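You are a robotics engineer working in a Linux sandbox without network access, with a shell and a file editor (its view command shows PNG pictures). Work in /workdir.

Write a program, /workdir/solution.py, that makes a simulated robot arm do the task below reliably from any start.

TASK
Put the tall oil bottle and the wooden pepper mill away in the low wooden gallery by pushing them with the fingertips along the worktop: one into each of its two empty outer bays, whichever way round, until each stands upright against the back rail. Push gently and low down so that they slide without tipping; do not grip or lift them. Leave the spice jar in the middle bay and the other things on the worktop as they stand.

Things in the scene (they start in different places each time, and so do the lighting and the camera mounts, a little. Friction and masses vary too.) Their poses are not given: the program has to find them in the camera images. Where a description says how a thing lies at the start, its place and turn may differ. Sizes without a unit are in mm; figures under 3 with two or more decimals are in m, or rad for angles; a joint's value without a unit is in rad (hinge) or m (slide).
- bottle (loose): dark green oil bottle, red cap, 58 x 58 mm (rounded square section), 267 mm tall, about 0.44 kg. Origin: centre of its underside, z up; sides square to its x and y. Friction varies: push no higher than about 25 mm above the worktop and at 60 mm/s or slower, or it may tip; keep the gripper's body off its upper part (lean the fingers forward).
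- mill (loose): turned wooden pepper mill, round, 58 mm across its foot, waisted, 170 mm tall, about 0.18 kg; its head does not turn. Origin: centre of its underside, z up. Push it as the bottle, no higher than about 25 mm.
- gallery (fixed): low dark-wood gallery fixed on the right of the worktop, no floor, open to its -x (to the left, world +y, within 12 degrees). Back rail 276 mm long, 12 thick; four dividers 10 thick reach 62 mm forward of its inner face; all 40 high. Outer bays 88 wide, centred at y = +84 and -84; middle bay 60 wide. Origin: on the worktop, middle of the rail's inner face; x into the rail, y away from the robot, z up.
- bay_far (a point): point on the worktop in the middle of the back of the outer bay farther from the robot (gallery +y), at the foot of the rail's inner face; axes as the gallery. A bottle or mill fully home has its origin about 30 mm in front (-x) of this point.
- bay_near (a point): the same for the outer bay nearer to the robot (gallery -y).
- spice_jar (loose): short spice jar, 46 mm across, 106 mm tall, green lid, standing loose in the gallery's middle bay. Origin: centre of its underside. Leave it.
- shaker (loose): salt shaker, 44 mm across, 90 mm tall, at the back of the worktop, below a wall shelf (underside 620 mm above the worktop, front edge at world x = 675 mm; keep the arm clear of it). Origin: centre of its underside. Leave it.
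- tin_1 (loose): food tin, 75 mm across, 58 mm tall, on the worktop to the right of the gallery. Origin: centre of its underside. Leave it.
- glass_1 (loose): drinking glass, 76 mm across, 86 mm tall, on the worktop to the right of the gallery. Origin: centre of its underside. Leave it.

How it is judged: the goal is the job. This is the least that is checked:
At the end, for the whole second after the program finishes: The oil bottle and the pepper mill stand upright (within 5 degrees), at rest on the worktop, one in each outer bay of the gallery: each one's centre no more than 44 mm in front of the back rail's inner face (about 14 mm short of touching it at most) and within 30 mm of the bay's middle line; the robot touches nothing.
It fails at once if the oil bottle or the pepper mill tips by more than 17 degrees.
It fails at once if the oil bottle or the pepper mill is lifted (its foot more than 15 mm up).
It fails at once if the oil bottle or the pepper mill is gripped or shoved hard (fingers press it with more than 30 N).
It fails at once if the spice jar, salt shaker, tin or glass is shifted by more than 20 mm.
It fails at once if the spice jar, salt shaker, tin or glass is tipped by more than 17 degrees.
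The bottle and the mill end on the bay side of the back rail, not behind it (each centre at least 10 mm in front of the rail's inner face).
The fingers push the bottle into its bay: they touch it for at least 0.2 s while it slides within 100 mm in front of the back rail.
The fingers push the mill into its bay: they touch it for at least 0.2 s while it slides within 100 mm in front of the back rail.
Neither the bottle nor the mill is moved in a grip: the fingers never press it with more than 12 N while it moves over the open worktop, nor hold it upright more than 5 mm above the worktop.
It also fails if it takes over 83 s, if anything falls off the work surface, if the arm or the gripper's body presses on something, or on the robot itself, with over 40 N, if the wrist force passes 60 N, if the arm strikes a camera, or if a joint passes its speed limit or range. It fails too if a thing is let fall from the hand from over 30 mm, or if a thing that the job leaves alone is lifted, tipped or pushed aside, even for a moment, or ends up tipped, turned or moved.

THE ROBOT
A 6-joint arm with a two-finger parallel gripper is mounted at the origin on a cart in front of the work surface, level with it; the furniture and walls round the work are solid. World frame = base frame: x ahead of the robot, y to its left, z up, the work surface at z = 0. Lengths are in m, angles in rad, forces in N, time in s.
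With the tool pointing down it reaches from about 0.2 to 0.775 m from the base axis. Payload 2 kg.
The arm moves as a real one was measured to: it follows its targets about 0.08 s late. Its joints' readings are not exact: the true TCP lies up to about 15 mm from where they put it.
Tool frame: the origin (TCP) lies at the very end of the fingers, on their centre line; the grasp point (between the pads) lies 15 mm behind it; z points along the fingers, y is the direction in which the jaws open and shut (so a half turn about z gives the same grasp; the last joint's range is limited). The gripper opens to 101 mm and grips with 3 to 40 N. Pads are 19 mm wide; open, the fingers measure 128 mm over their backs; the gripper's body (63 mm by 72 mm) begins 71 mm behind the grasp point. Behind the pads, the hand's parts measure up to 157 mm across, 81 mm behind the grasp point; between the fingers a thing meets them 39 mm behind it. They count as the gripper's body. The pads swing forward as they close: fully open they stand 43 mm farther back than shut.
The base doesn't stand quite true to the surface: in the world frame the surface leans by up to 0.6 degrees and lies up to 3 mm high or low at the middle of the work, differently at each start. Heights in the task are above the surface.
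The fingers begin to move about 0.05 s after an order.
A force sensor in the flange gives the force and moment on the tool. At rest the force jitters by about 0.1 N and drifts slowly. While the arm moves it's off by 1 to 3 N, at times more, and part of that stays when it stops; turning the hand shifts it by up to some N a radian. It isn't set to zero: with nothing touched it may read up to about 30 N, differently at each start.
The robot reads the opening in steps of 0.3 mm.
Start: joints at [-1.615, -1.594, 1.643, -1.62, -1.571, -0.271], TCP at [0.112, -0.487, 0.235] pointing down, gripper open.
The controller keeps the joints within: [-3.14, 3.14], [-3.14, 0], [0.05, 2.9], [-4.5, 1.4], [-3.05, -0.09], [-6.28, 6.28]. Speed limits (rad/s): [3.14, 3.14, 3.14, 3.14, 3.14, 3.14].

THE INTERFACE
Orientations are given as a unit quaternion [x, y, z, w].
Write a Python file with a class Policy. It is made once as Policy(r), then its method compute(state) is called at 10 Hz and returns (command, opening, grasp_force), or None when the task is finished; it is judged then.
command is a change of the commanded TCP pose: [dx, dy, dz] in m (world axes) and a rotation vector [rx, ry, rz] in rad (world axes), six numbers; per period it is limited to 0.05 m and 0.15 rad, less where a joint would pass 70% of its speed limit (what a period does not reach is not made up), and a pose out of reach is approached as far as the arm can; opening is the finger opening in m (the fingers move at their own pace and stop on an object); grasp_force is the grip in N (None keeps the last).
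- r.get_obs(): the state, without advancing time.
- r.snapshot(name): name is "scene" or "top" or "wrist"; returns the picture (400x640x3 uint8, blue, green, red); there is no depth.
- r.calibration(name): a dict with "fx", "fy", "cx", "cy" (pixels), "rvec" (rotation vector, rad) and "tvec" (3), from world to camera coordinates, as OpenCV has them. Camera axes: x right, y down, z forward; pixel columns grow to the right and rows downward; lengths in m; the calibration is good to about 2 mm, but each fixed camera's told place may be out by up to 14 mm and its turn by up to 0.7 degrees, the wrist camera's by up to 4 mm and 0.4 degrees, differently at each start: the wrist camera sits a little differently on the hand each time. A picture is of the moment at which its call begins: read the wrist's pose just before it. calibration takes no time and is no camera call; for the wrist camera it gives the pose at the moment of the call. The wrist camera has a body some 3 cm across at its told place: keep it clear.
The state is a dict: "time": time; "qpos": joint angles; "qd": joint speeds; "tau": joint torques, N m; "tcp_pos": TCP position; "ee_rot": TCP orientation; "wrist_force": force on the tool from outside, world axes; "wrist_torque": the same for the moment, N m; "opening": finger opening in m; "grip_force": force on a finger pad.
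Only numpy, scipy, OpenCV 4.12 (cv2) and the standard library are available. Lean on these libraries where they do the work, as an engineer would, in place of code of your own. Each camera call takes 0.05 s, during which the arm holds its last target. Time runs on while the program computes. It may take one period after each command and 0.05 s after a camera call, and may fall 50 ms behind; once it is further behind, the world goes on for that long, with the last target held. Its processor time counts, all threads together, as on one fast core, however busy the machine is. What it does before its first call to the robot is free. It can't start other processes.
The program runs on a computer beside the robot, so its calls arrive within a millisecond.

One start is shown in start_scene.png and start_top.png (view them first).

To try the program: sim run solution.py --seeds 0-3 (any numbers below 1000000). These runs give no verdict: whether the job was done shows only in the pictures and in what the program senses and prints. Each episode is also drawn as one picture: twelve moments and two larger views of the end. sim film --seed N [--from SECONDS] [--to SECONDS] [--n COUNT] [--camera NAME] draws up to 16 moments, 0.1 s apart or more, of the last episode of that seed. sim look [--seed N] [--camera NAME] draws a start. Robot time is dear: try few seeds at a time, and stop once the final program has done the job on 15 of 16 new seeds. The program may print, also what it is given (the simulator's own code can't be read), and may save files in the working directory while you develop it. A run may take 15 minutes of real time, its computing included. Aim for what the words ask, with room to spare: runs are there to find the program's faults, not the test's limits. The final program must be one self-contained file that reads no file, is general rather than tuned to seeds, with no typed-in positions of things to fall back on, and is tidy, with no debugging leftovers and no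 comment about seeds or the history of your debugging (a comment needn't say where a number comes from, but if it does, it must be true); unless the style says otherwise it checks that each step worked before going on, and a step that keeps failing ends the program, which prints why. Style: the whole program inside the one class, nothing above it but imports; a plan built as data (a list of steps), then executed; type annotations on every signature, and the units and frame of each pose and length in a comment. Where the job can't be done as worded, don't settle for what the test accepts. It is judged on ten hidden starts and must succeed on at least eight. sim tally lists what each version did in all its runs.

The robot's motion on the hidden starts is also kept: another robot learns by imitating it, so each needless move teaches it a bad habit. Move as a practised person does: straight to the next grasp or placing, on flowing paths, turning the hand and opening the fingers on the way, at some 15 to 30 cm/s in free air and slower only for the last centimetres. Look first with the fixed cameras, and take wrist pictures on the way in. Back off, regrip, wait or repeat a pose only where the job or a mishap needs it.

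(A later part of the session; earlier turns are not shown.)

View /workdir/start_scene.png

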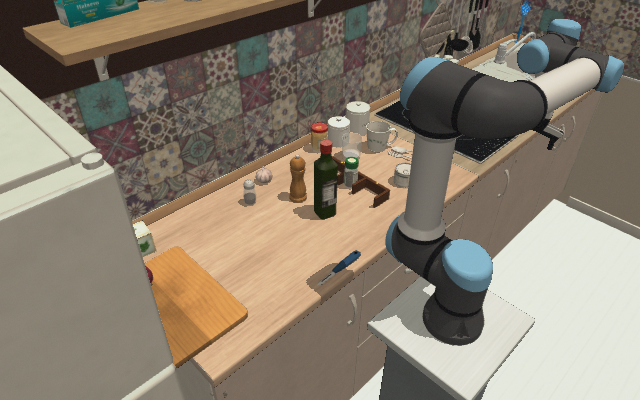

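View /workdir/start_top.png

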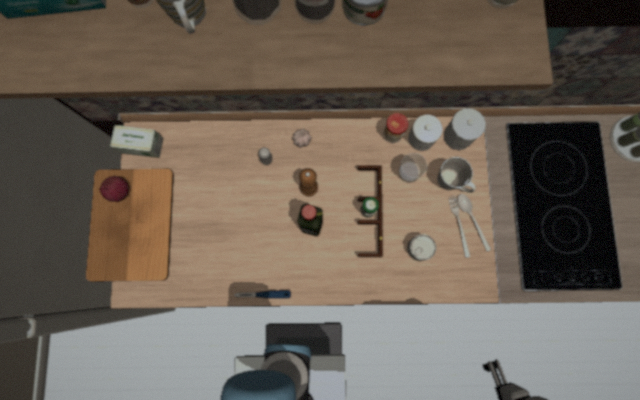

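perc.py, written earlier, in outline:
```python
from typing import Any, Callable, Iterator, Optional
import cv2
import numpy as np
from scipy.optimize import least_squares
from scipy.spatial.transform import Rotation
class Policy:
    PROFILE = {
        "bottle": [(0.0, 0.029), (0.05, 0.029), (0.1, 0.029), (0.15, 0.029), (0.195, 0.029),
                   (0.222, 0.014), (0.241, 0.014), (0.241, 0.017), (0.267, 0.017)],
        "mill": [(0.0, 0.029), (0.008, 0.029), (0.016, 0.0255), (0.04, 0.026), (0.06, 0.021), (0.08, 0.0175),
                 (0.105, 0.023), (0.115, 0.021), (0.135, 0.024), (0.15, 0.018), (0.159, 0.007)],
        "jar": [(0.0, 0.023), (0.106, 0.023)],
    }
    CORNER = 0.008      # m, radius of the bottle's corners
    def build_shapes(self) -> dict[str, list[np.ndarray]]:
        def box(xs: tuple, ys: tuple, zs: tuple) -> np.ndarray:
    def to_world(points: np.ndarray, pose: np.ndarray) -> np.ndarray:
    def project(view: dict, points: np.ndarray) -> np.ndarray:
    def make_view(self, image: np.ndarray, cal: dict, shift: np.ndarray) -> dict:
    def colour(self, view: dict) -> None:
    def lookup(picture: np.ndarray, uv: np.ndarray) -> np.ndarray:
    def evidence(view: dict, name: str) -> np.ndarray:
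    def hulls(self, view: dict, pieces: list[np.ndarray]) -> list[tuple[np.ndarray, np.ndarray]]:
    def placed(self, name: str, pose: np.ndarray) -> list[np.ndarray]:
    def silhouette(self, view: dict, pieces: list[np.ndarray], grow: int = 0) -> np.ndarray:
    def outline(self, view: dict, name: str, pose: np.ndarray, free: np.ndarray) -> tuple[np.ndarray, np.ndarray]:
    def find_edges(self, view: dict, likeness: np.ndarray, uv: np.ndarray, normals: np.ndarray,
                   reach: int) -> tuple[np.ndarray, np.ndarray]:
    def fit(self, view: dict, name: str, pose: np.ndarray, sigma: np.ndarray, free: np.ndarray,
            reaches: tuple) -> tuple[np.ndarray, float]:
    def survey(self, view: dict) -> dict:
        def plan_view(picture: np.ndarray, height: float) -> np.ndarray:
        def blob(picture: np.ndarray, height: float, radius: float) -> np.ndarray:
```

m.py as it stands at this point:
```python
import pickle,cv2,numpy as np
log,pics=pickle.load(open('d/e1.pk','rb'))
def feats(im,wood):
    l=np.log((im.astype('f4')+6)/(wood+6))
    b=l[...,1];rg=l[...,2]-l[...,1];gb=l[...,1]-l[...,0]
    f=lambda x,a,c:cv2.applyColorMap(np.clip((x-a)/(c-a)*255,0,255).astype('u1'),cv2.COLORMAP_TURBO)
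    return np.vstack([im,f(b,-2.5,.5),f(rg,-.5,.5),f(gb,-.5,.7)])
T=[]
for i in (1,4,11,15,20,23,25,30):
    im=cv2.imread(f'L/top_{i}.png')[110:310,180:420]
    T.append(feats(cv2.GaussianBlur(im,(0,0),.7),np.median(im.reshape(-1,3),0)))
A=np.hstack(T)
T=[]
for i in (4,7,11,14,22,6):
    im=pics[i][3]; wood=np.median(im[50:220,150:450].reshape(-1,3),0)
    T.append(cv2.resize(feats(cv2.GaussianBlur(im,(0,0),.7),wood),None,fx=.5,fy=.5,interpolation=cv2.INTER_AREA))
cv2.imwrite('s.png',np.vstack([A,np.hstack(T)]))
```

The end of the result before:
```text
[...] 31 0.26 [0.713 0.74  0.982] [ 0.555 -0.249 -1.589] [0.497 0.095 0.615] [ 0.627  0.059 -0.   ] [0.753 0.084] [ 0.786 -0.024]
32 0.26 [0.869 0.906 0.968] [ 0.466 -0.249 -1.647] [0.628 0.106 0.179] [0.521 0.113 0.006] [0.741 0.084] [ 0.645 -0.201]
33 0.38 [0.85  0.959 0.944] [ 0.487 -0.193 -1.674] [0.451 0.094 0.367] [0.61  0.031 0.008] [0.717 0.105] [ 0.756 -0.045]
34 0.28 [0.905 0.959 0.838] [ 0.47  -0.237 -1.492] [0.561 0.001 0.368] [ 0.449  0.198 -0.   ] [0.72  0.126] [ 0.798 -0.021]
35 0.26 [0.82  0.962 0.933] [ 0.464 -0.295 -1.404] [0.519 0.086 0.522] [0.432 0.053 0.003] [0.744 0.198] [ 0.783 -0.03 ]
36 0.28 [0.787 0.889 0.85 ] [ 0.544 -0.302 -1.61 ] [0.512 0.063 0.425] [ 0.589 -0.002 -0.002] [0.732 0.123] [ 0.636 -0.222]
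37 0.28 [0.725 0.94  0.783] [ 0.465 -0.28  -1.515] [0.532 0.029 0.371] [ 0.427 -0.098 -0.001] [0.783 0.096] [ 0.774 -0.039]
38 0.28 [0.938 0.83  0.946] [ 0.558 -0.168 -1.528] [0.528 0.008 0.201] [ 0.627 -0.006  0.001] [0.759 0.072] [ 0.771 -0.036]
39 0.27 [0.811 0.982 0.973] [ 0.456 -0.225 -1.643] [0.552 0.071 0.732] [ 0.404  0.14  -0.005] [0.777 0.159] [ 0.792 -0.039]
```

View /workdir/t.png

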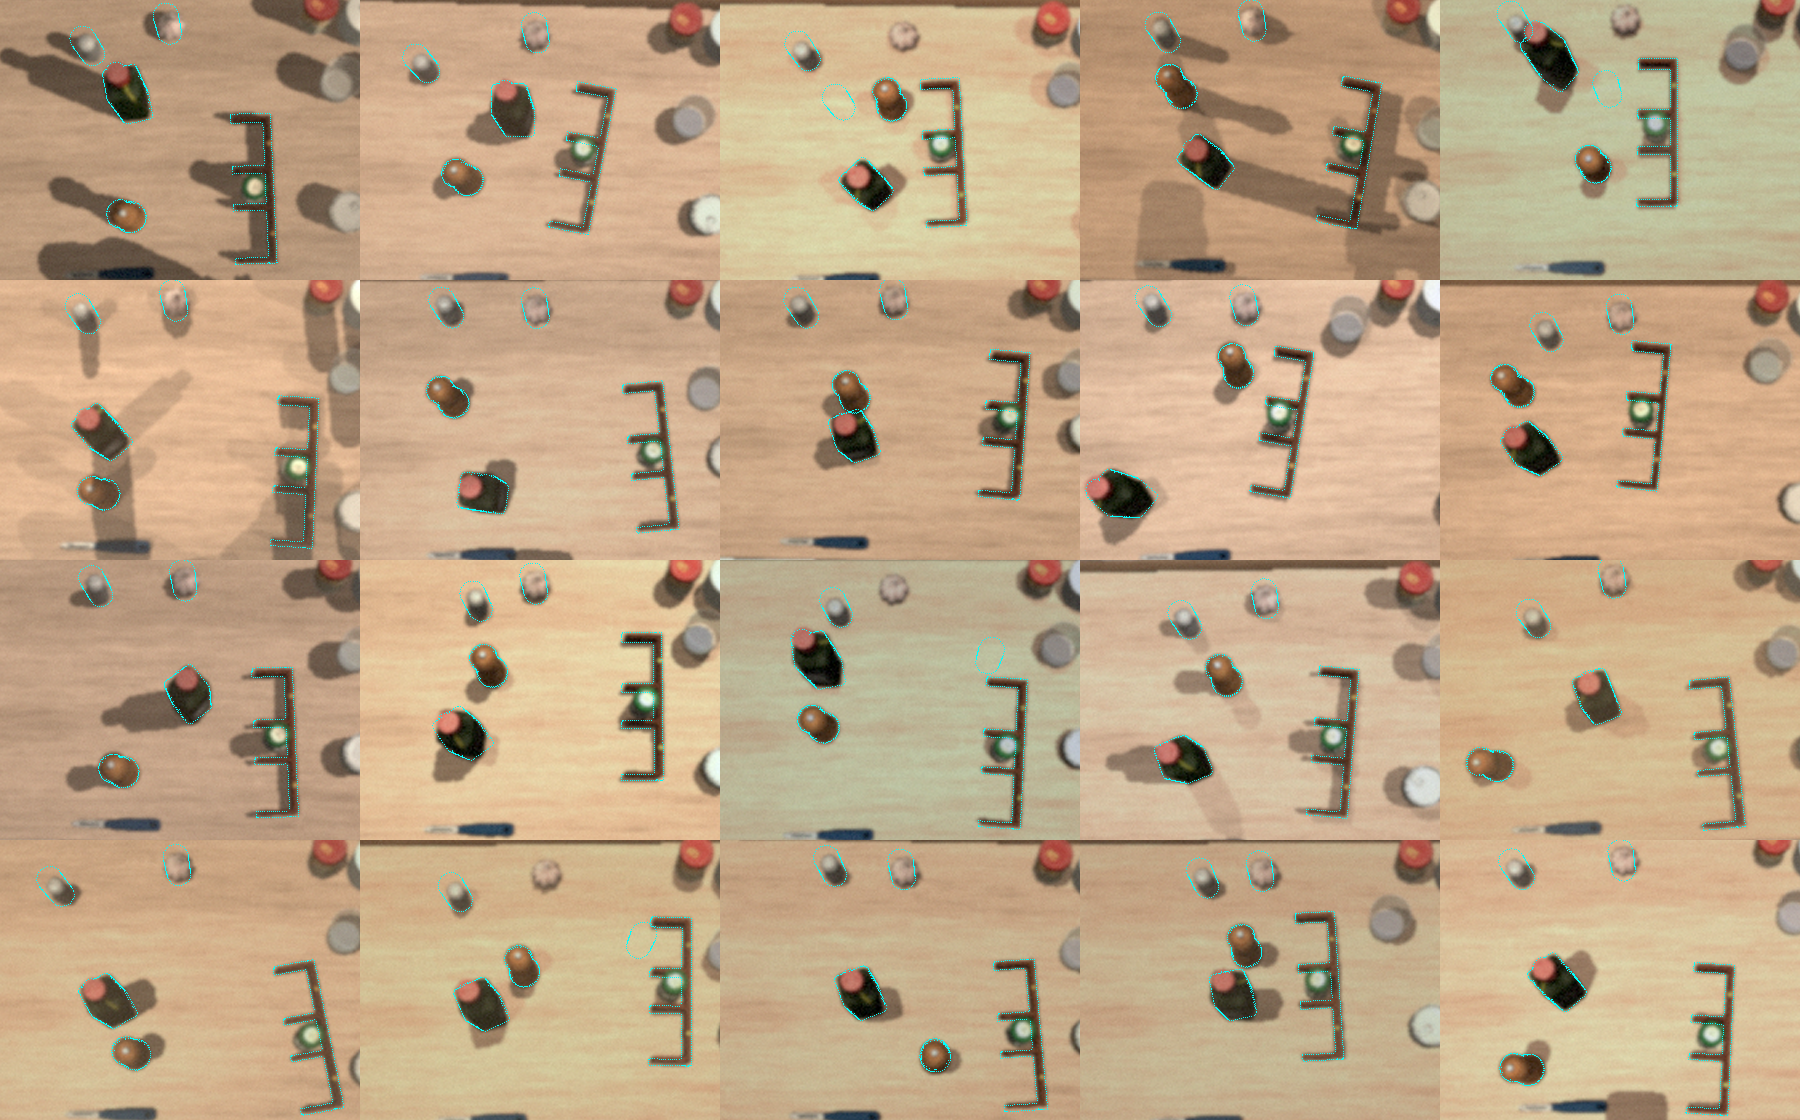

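```bash
cd /workdir; cat > t2.py <<'E'
import pickle,cv2,numpy as np,time,sys
from perc import Policy
from scipy.spatial.transform import Rotation as R
np.set_printoptions(precision=4,suppress=True,linewidth=150)
P=Policy();P.shapes=P.build_shapes()
log,pics=pickle.load(open('d/e1.pk','rb'))
v=P.make_view(pics[0][3],pics[0][2],0);P.colour(v);th=P.survey(v);print(th)
y,l,r=268.38,146.2,430.12
Z=.1506*283.82/(r-l)
sh=np.array([((l+r)/2-315)*Z-(295.76-315)*.1506,(y-204.8)*Z-(265.24-204.8)*.1506,0])/424.8+[0,0,Z-.1506];print(sh)
T=[];res={'mill':[],'bottle':[]}
for n,ids in (('gallery',(4,6,10)),('mill',(7,11,12,13,14,17,18,19)),('bottle',(7,10,11,19,20,21,22,28))):
  p=th[n].copy()
  for i in ids:
    _,st,c,im=pics[i];t=time.time()
    v=P.make_view(im,c,sh);Rt=R.from_quat(st['ee_rot'])
    v['hand']=P.silhouette(v,[Rt.apply(q)+st['tcp_pos'] for q in P.shapes['hand']],4);P.colour(v)
    free=1-v['hand']
    p,q=P.fit(v,n,p,np.array([.02,.02,.01,.3]),free,(20,10,4,2))
    print(n,i,p,round(q,2),round(time.time()-t,3))
    uv,nr,off,found,miss,own=P.dbg
    if n in res:
        d=(P.to_world(own,p)@v['R'][2]+v['t'][2]);res[n].append(np.c_[own[:,2],miss*d/425,np.abs(own[:,:2]).min(1)][found])
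    o=np.clip(im*1.5,0,255).astype('u1');o[v['hand']>0,2]=150
    for u,f,m in zip(uv,found,miss): cv2.circle(o,tuple(np.round(u).astype(int)),1,(0,255,0) if f and abs(m)<1.2 else (0,0,255),-1)
    T.append(cv2.resize(o,None,fx=.8,fy=.8,interpolation=cv2.INTER_AREA))
T.append(T[0]*0)
cv2.imwrite('s.png',np.vstack([np.hstack(T[i*4:i*4+4]) for i in range(5)]))
for n in res:
    a=np.vstack(res[n]);print(n,[(int(z*1000),round(1000*np.median(a[m,1]),1)) for z in np.arange(0,.27,.005) for m in [abs(a[:,0]-z)<.0025] if m.sum()>3])
E
python3 t2.py
```

View /workdir/s.png

```text
{'gallery': array([ 0.5048, -0.1939, -0.    , -1.3889]), 'bottle': array([ 0.4579,  0.1178, -0.    ,  0.6641]), 'mill': array([ 0.6102,  0.1743,  0.    , -0.0009]), 'pale_1': array([0.738, 0.141, 0.   , 0.   ]), 'pale_2': array([ 0.777, -0.024,  0.   ,  0.   ])}
[-0.0027  0.0011 -0.0001]
gallery 4 [ 0.5271 -0.2099  0.0028 -1.3999] 0.52 0.02
gallery 6 [ 0.5257 -0.207  -0.001  -1.391 ] 0.72 0.019
gallery 10 [ 0.5211 -0.2088 -0.0056 -1.4099] 0.57 0.02
mill 7 [0.6226 0.1671 0.0186 0.0309] 0.95 0.02
mill 11 [0.6203 0.1673 0.0113 0.0091] 0.55 0.02
mill 12 [ 0.6232  0.1653  0.0133 -0.0395] 0.78 0.021
mill 13 [ 0.6232  0.1628  0.0094 -0.0728] 0.81 0.02
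mill 14 [ 0.6229  0.1624  0.0093 -0.0761] 0.89 0.02
mill 17 [ 0.6228  0.1622  0.0086 -0.0646] 0.86 0.019
mill 18 [ 0.6228  0.1624  0.0092 -0.0811] 0.86 0.019
mill 19 [ 0.6216  0.1634  0.0134 -0.1217] 0.89 0.02
bottle 7 [0.4713 0.1089 0.0039 0.6242] 0.75 0.022
bottle 10 [0.4711 0.1116 0.0047 0.7543] 0.73 0.023
bottle 11 [ 0.4691  0.1036 -0.0023  0.4782] 0.94 0.021
bottle 19 [0.4719 0.1091 0.0066 0.4723] 0.81 0.023
bottle 20 [0.4717 0.1097 0.0099 0.4567] 0.76 0.021
bottle 21 [0.4723 0.1076 0.0058 0.4625] 0.82 0.018
bottle 22 [0.4684 0.1096 0.0125 0.4569] 0.69 0.018
bottle 28 [0.4684 0.1118 0.0136 0.4691] 0.8 0.022
mill [(0, np.float64(-0.0)), (5, np.float64(-0.4)), (10, np.float64(-0.4)), (25, np.float64(0.9)), (30, np.float64(0.9)), (35, np.float64(0.8)), (40, np.float64(-0.0)), (45, np.float64(0.0)), (50, np.float64(0.1)), (55, np.float64(0.1)), (60, np.float64(0.2)), (65, np.float64(-0.1)), (70, np.float64(-0.2)), (75, np.float64(0.1)), (85, np.float64(0.2)), (90, np.float64(-0.3)), (95, np.float64(-0.4)), (100, np.float64(-0.3)), (105, np.float64(0.1)), (110, np.float64(1.5)), (115, np.float64(1.8)), (120, np.float64(1.2)), (125, np.float64(1.2)), (130, np.float64(0.9)), (135, np.float64(0.4)), (140, np.float64(0.2)), (145, np.float64(0.4)), (150, np.float64(-0.3)), (155, np.float64(0.0))]
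bottle [(0, np.float64(0.0)), (5, np.float64(0.1)), (10, np.float64(-0.0)), (15, np.float64(-0.1)), (20, np.float64(-0.1)), (25, np.float64(-0.2)), (30, np.float64(-0.6)), (35, np.float64(-0.4)), (40, np.float64(-0.5)), (45, np.float64(-0.4)), (50, np.float64(0.0)), (55, np.float64(0.0)), (60, np.float64(0.1)), (65, np.float64(0.0)), (70, np.float64(0.0)), (75, np.float64(-0.0)), (80, np.float64(-0.0)), (85, np.float64(-0.0)), (90, np.float64(-0.0)), (95, np.float64(-0.0)), (100, np.float64(0.1)), (105, np.float64(-0.0)), (110, np.float64(-0.0)), (115, np.float64(-0.1)), (120, np.float64(-0.0)), (125, np.float64(-0.1)), (130, np.float64(-0.1)), (135, np.float64(-0.0)), (140, np.float64(-0.0)), (145, np.float64(-0.0)), (150, np.float64(0.0)), (155, np.float64(-0.0)), (160, np.float64(-0.1)), (165, np.float64(0.0)), (170, np.float64(0.0)), (175, np.float64(0.2)), (180, np.float64(-0.8)), (185, np.float64(0.2)), (190, np.float64(-1.1)), (195, np.float64(-0.2)), (205, np.float64(1.6)), (210, np.float64(0.3)), (215, np.float64(-0.3)), (230, np.float64(1.1)), (240, np.float64(0.4)), (245, np.float64(0.0)), (250, np.float64(0.3)), (255, np.float64(0.5)), (260, np.float64(0.5)), (265, np.float64(0.0))]
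```

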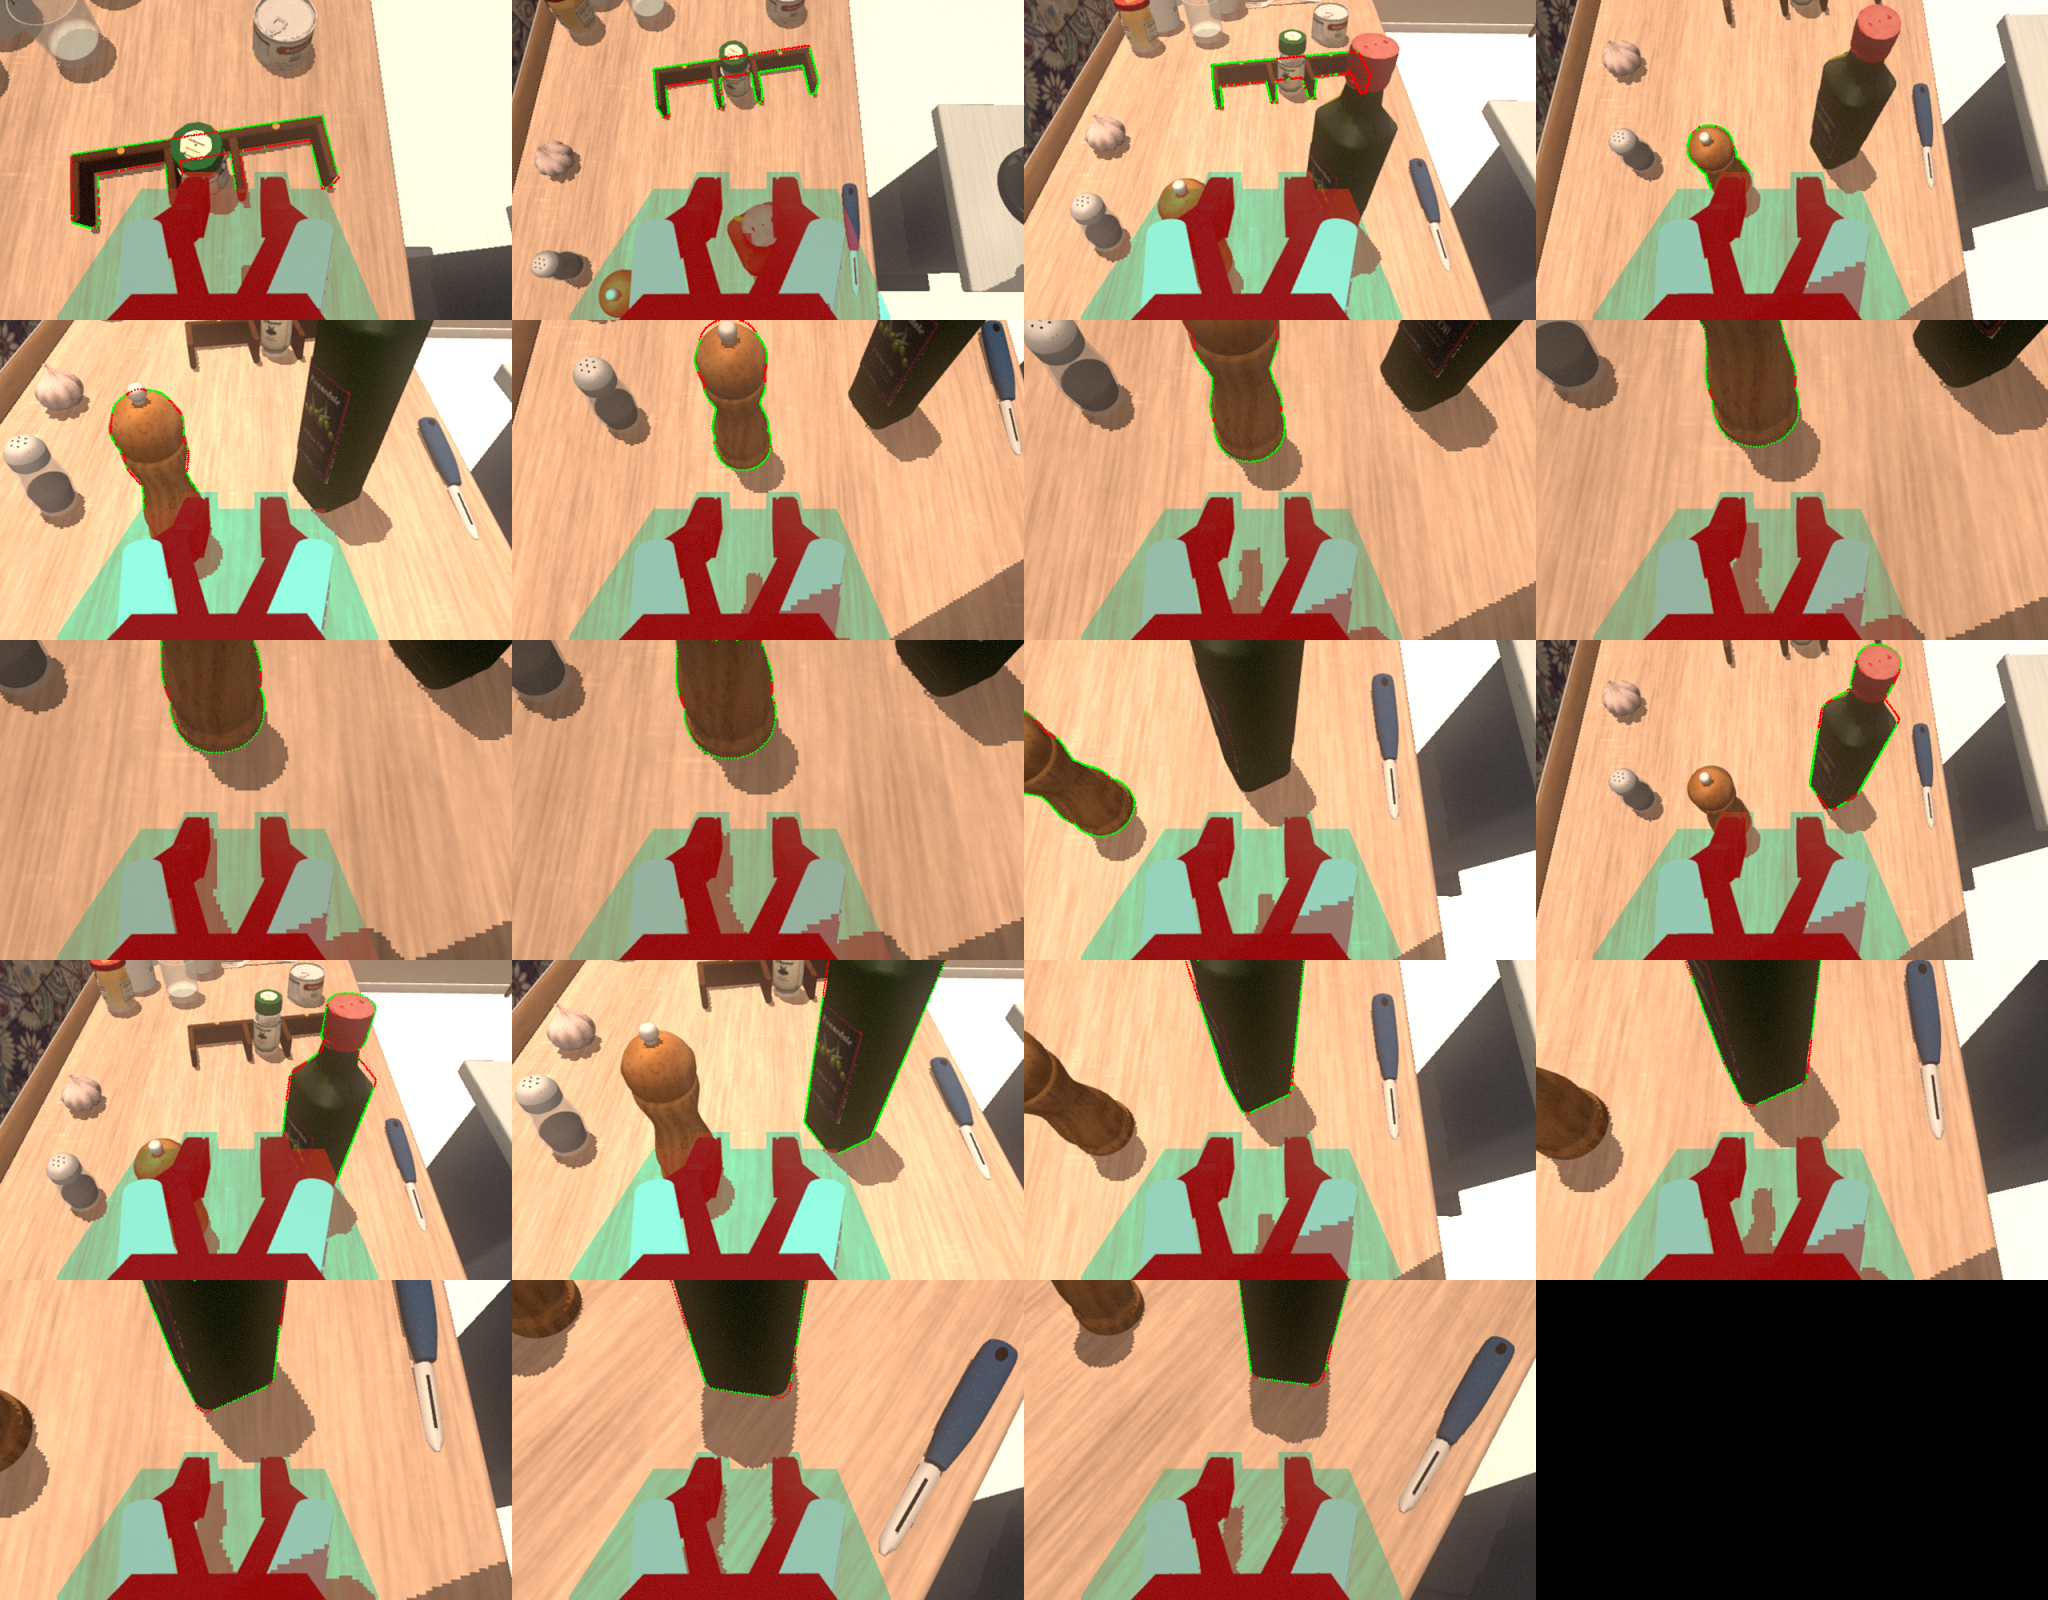

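```bash
cd /workdir; cat > m.py <<'E'
import pickle,cv2,numpy as np
log,pics=pickle.load(open('d/e1.pk','rb'))
g=lambda im:np.clip(255*(im/160.)**.6,0,255).astype('u1')
cv2.imwrite('s.png',np.vstack([np.hstack([cv2.resize(g(pics[i][3][a:a+200,b:b+220]),None,fx=3,fy=3,interpolation=cv2.INTER_CUBIC) for i,a,b in row]) for row in (((4,120,70),(4,110,250),(10,30,300)),((21,0,160),(20,10,170),(11,70,350)))]))
E
python3 m.py
```

View /workdir/s.png

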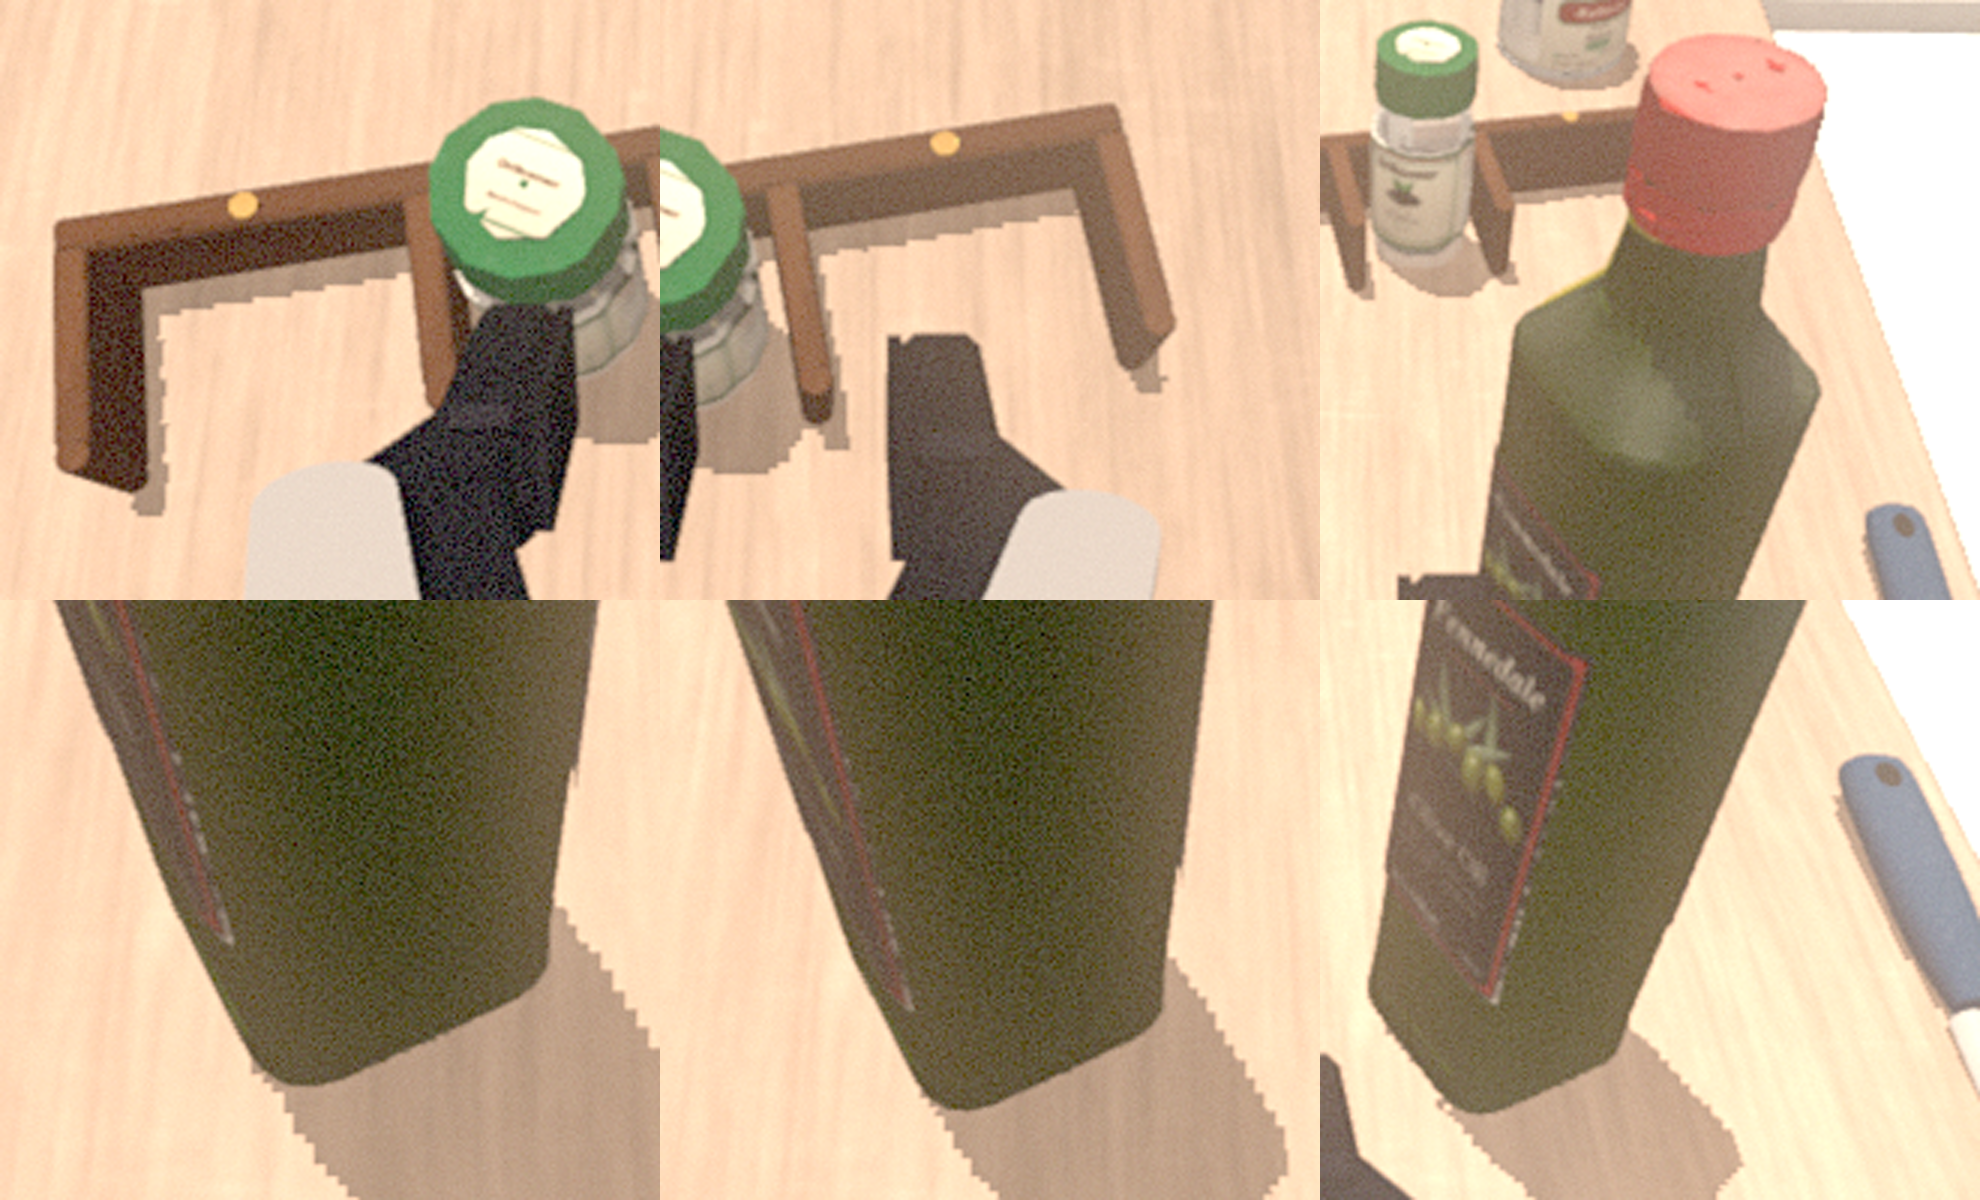

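```bash
cd /workdir; cat > t3.py <<'E'
import pickle,cv2,numpy as np,time,sys
from perc import Policy
from scipy.optimize import least_squares
from scipy.spatial.transform import Rotation as R
np.set_printoptions(precision=2,suppress=True,linewidth=170)
P=Policy();P.shapes=P.build_shapes()
log,pics=pickle.load(open('d/e1.pk','rb'))
sh=np.array([-0.0027,0.0011,-0.0001])
V={}
for i,(n,st,c,im) in enumerate(pics):
    if n=='wrist' and i>3:
        v=P.make_view(im,c,sh);Rt=R.from_quat(st['ee_rot'])
        v['hand']=P.silhouette(v,[Rt.apply(q)+st['tcp_pos'] for q in P.shapes['hand']],4);P.colour(v);V[i]=v
def box(xs,ys,zs): return np.array([(x,y,z) for x in xs for y in ys for z in zs])
def setshape(n,s):
    s=s/1000
    if n=='mill':
        P.PROFILE['mill']=list(zip(np.array(MZ)/1000,s[:-1]))+[(s[-1],.007)]
    if n=='bottle':
        h=s[1];P.CORNER=s[0]
        P.PROFILE['bottle']=[(0,s[2]),(.005,h),(.05,h),(.1,h),(.15,h),(s[3],h),(s[4],s[5]),(s[6],s[5]),(s[6],s[7]),(s[8],s[7])]
    P.shapes=P.build_shapes()
    if n=='gallery':
        def rb(x0,x1,y0,y1):
            a,b,c=s[:3]
            return np.vstack([box((x0,x1),(y0+c,y1-c),(b,s[3]-a)),box((x0+c,x1-c),(y0,y1),(b,s[3]-a)),box((x0+a,x1-a),(y0+a,y1-a),(s[3],)),box((x0+b,x1-b),(y0+b,y1-b),(0,))])
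        P.shapes['gallery']=[rb(0,.012,-.138,.138)]+[rb(-s[4],.006,y-.005,y+.005) for y in (-0.133, -0.035, 0.035, 0.133)]
def sd(v,n,p,e):
    d=[]
    for _,uv in P.hulls(v,P.placed(n,p)):
        a=np.roll(uv,-1,0)-uv;nr=a[:,::-1]*(1,-1)/np.linalg.norm(a,axis=1,keepdims=True)
        d.append((e@nr.T-(uv*nr).sum(1)).max(1))
    return np.min(d,0)
MZ=[0,5,11,16,28,42,60,78,95,110,116,132,146]
jobs={'gallery':((4,5,6),[.526,-.208,.002,-1.395],[2,2,2,40,62]),
'mill':((7,11,12,13,14,17,19,20),[.623,.163,.008,0],[28,29,28,26,26.5,26,21,17.5,20,24,23,24.5,20,157]),
'bottle':((7,10,11,12,19,20,21,22,28),[.471,.108,.005,.46],[9,29,27,190,215,14,241,17,267])}
for n,(ids,p,s0) in jobs.items():
    s0=np.array(s0,float);s=s0.copy();p=np.array(p);D=np.zeros((len(ids),3));ns=len(s)
    for it in range(3):
        setshape(n,s);E=[]
        for k,i in enumerate(ids):
            v=V[i];free=1-v['hand']
            if n=='gallery': free&=1-P.silhouette(v,P.placed('jar',np.r_[P.to_world(np.array([-.028,0,0]),p),0]),8)
            P.fit(v,n,p+np.r_[D[k],0],np.ones(4)*1e-6,free,(8 if it==0 else 3,))
            uv,nr,off,found,miss,own=P.dbg;E.append((uv+nr*off[:,None])[found])
        def res(x):
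            setshape(n,x[:ns]);pp=x[ns:ns+4]/1000;d=x[ns+4:].reshape(-1,3)/1000
            return np.concatenate([sd(V[i],n,pp+np.r_[d[k],0],E[k]) for k,i in enumerate(ids)]+[x[ns+4:]*1.0,(x[:ns]-s0)*.3])
        o=least_squares(res,np.r_[s,p*1000,D.ravel()*1000],loss='soft_l1',f_scale=.6,max_nfev=15,diff_step=None)
        s=o.x[:ns];p=o.x[ns:ns+4]/1000;D=o.x[ns+4:].reshape(-1,3)/1000
    print(n,s,p*1000,np.median(abs(o.fun)));print(D.T*1000)
E
python3 t3.py
```

```text
gallery [ 1.81  1.91  4.11 38.65 62.2 ] [  527.53  -208.05     7.15 -1399.02] 0.2622225429426237
[[ 0.02  1.56 -2.24]
 [-1.12 -0.06  2.57]
 [ 0.43  0.27 -5.22]]
mill [ 28.4   28.33  27.5   24.58  26.46  25.08  20.45  17.22  20.44  23.63  22.47  24.56  17.4  154.28] [622.23 165.14  15.02 -10.63] 0.2203973389730436
[[ 1.02 -1.3   0.72  0.52  0.27  0.09 -2.57 -3.17]
 [ 1.05  0.63  1.76  0.27 -0.51 -0.73 -0.42 -1.75]
 [ 4.71 -0.25  1.18 -1.25 -2.34 -3.17  2.01  0.27]]
bottle [ 13.68  29.59  26.97 194.28 214.82  15.93 241.68  17.28 267.81] [471.12 111.15   7.28 476.03] 0.3960785878335713
[[ 1.93  0.1   0.9   1.99 -0.24 -0.28 -0.12 -1.79 -2.64]
 [ 1.24 -1.    0.72 -0.14  0.45 -0.27 -1.56 -0.76  1.69]
 [-0.79 -4.29 -0.75 -3.37  2.54  2.43 -0.21  1.92  3.99]]
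```

```bash
cd /workdir; cat > m.py <<'E'
import pickle,cv2,numpy as np
log,pics=pickle.load(open('d/e1.pk','rb'))
for i in (4,5,7,19):
    im=pics[i][3].astype('f4');f=im[...,0]
    P=[]
    for y in range(3,397,3):
        r=f[y];d=r[2:]-r[:-2];d[:400]=0;k=np.argmax(d)+1
        if d.max()>40: w=np.clip(np.diff(r[k-3:k+4]),0,None);P.append((y,(w*(np.arange(k-3,k+3)+.5)).sum()/w.sum()))
    P=np.array(P);m=np.ones(len(P),bool)
    for t in (30,10,4,2,1):
        c=np.polyfit(P[m,0]-200,P[m,1],2);e=P[:,1]-np.polyval(c,P[:,0]-200);m=abs(e)<t
    print(i,m.sum(),P[m,0].min(),P[m,0].max(),c, 'k1',c[0]*425**2/(c[2]-315))
E
python3 m.py
```

```text
4 102 3.0 306.0 [1.23003865e-06 1.38611961e-01 4.90893049e+02] k1 0.0012631296781825054
5 103 3.0 309.0 [-1.13098248e-06  9.68161790e-02  4.38466251e+02] k1 -0.0016545712660085562
7 79 3.0 396.0 [-5.92254623e-06  1.59561517e-01  5.14945925e+02] k1 -0.005350246146466408
19 73 3.0 396.0 [8.64553146e-07 1.45899209e-01 4.98361804e+02] k1 0.0008516490811425117
```

```bash
cd /workdir; python3 - <<'E'
s=open('t3.py').read()
s=s[:s.index("for n,(ids,p,s0)")]+'''
def fk(q,d=[.1625,0,0,.1333,.0997,.333],a=[0,-.425,-.3922,0,0,0]):
    al=[np.pi/2,0,0,np.pi/2,-np.pi/2,0];T=np.diag([-1.,-1,1,1])
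    for i in range(6):
        c,s,ca,sa=np.cos(q[i]),np.sin(q[i]),np.cos(al[i]),np.sin(al[i])
        T=T@np.array([[c,-s*ca,s*sa,a[i]*c],[s,c*ca,-c*sa,a[i]*s],[0,sa,ca,d[i]],[0,0,0,1]])
    return T
V0={i:dict(V[i]) for i in V}
def cams(g):
    for i in V:
        q=pics[i][1]['qpos'];W=np.eye(4);W[:3,:3]=V0[i]['R'];W[:3,3]=V0[i]['t']
        M=np.eye(4);M[:3,:3]=R.from_rotvec(g[5:8]/1000).as_matrix();tip=np.array([-.007,.02,.15]);M[:3,3]=tip-M[:3,:3]@tip+g[8:11]/1000
        W=M@W@fk(q)@np.linalg.inv(fk(q+np.r_[0,g[:5]/1000]));V[i]['R']=W[:3,:3];V[i]['t']=W[:3,3];V[i]['f']=V0[i]['f']*(1+g[11]/1000)
X={n:np.r_[s0,np.array(p)*1000] for n,(ids,p,s0) in jobs.items()};g=np.zeros(12)
X['bottle'][:2]=12,29
for it in range(4):
    cams(g);E={}
    for n,(ids,_,_) in jobs.items():
        setshape(n,X[n][:-4]);p=X[n][-4:]/1000
        for i in ids:
            v=V[i];free=1-v['hand']
            if n=='gallery': free&=1-P.silhouette(v,P.placed('jar',np.r_[P.to_world(np.array([-.028,0,0]),p),0]),8)
            P.fit(v,n,p,np.array([.005,.005,.005,.02]),free,(8,3))
            uv,nr,off,found,miss,own=P.dbg;E[n,i]=(uv+nr*off[:,None])[found][::2]
    def res(x):
        cams(x[:12]);k=12;r=[x[:12]/np.array([8]*5+[4]*3+[.5]*3+[3])]
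        for n,(ids,_,s0) in jobs.items():
            y=x[k:k+len(X[n])];k+=len(y);setshape(n,y[:-4]);r+=[sd(V[i],n,y[-4:]/1000,E[n,i]) for i in ids]+[(y[:-4]-s0)*.1]
        return np.concatenate(r)
    o=least_squares(res,np.concatenate([g]+list(X.values())),loss='soft_l1',f_scale=.6,max_nfev=12,x_scale='jac')
    g=o.x[:12];k=12
    for n in X: X[n]=o.x[k:k+len(X[n])];k+=len(X[n]);print(n,X[n])
    print(g,np.median(abs(o.fun)))
for i in (17,4,22): q=pics[i][1]['qpos'];print(1000*(fk(q+np.r_[0,g[:5]/1000])[:3,3]-fk(q)[:3,3]))
'''
open('t4.py','w').write(s)
E
time python3 t4.py
```

```text
gallery [    1.13     3.81     2.32    40.74    61.75   525.44  -210.29     2.77 -1388.35]
mill [ 28.87  29.    28.28  27.22  27.1   25.93  21.29  17.88  20.1   23.86  22.66  25.21  20.67 153.82 622.89 161.98   7.78  -7.3 ]
bottle [ 12.19  29.64  29.41 189.54 210.38  15.84 236.77  17.5  263.55 471.1  107.92   7.89 494.49]
[ 1.39  0.5   1.85 -1.11 -4.86 -5.78 -1.01  1.86  0.01 -0.56 -0.43 -3.16] 0.48337767342464133
gallery [    1.51     1.52     3.54    37.67    61.99   517.64  -211.22    11.28 -1393.27]
mill [ 29.19  29.25  28.56  25.44  27.36  26.24  21.65  18.07  20.26  24.05  23.57  25.3   21.49 161.05 619.11 157.6   12.08  11.84]
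bottle [ 14.71  30.43  30.65 187.69 208.77  16.19 236.28  17.68 262.12 466.06 102.96  13.66 488.91]
[-16.79  14.52   1.93  -6.3   -4.24  -3.68  -5.26   0.3   -1.18  -0.73  -3.22 -12.13] 0.3227364468868643
gallery [    1.55     1.53     3.45    37.73    61.95   517.66  -211.01    11.38 -1393.47]
mill [ 29.23  29.23  28.59  25.43  27.37  26.2   21.62  18.09  20.31  24.13  23.51  25.32  21.37 161.58 619.1  157.74  12.31   8.78]
bottle [ 14.78  30.45  30.69 187.7  208.89  16.08 235.43  17.62 262.15 466.02 103.05  13.66 489.55]
[-17.12  14.61   2.02  -6.2   -4.2   -3.7   -5.02   0.34  -1.18  -0.88  -3.25 -12.21] 0.32848158957963847
gallery [    1.64     1.46     3.66    37.71    62.02   517.59  -210.87    11.51 -1393.13]
mill [ 29.28  29.24  28.56  25.    27.34  26.17  21.59  17.98  20.33  24.12  23.62  25.35  21.29 161.15 619.01 157.82  12.53  11.46]
bottle [ 14.82  30.47  30.7  187.7  209.4   16.   235.3   17.64 262.25 465.92 103.06  13.62 489.86]
[-17.13  14.59   2.2   -6.16  -4.4   -3.67  -4.71   0.34  -1.26  -0.95  -3.11 -11.91] 0.32731213550063387
[-3.08 -3.41  7.1 ]
[-7.04 -0.99  2.3 ]
[-4.43 -4.79  3.44]

real	0m40.643s
user	0m51.917s
sys	0m0.568s
```

```bash
cd /workdir; python3 - <<'E'
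s=open('t4.py').read()
s=s.replace("[.5]*3+[3])","[.2]*3+[.05])").replace("[8]*5+[4]*3","[2]*5+[1.5]*3")
s=s.replace("E[n,i]=(uv+nr*off[:,None])[found][::2]","E[n,i]=(uv+nr*off[:,None])[found&((n!='bottle')|(own[:,2]<.035)|(own[:,2]>.14))]")
s=s.replace("[(0,s[2]),(.005,h)","[(0,s[2]),(.003,h)")
s=s.replace("def res(x):","def res(x):\n        pin=[(x[12+len(X['gallery'])+len(X['mill'])+8]-267)*3]").replace("return np.concatenate(r)","return np.concatenate(r+[pin])")
open('t4.py','w').write(s)
E
time python3 t4.py | tail -7
```

```text
gallery [    1.58     1.87     4.33    38.29    62.37   517.55  -211.41     9.17 -1391.5 ]
mill [ 29.21  29.2   28.54  25.34  27.33  26.18  21.65  18.06  20.23  24.06  23.5   25.3   21.37 161.46 618.27 157.43  12.99   7.01]
bottle [ 13.71  30.    27.   192.29 212.83  16.15 239.95  17.51 266.46 465.64 103.23  10.64 486.27]
[-16.29  13.25   5.04  -5.41  -5.33  -2.81  -0.44   0.37  -1.87  -0.15   0.07  -0.04] 0.33826643304335846
[-3.52 -3.4   6.89]
[-7.17 -0.79  2.05]
[-4.61 -4.68  3.08]

real	1m4.590s
user	1m11.308s
sys	0m4.101s
```

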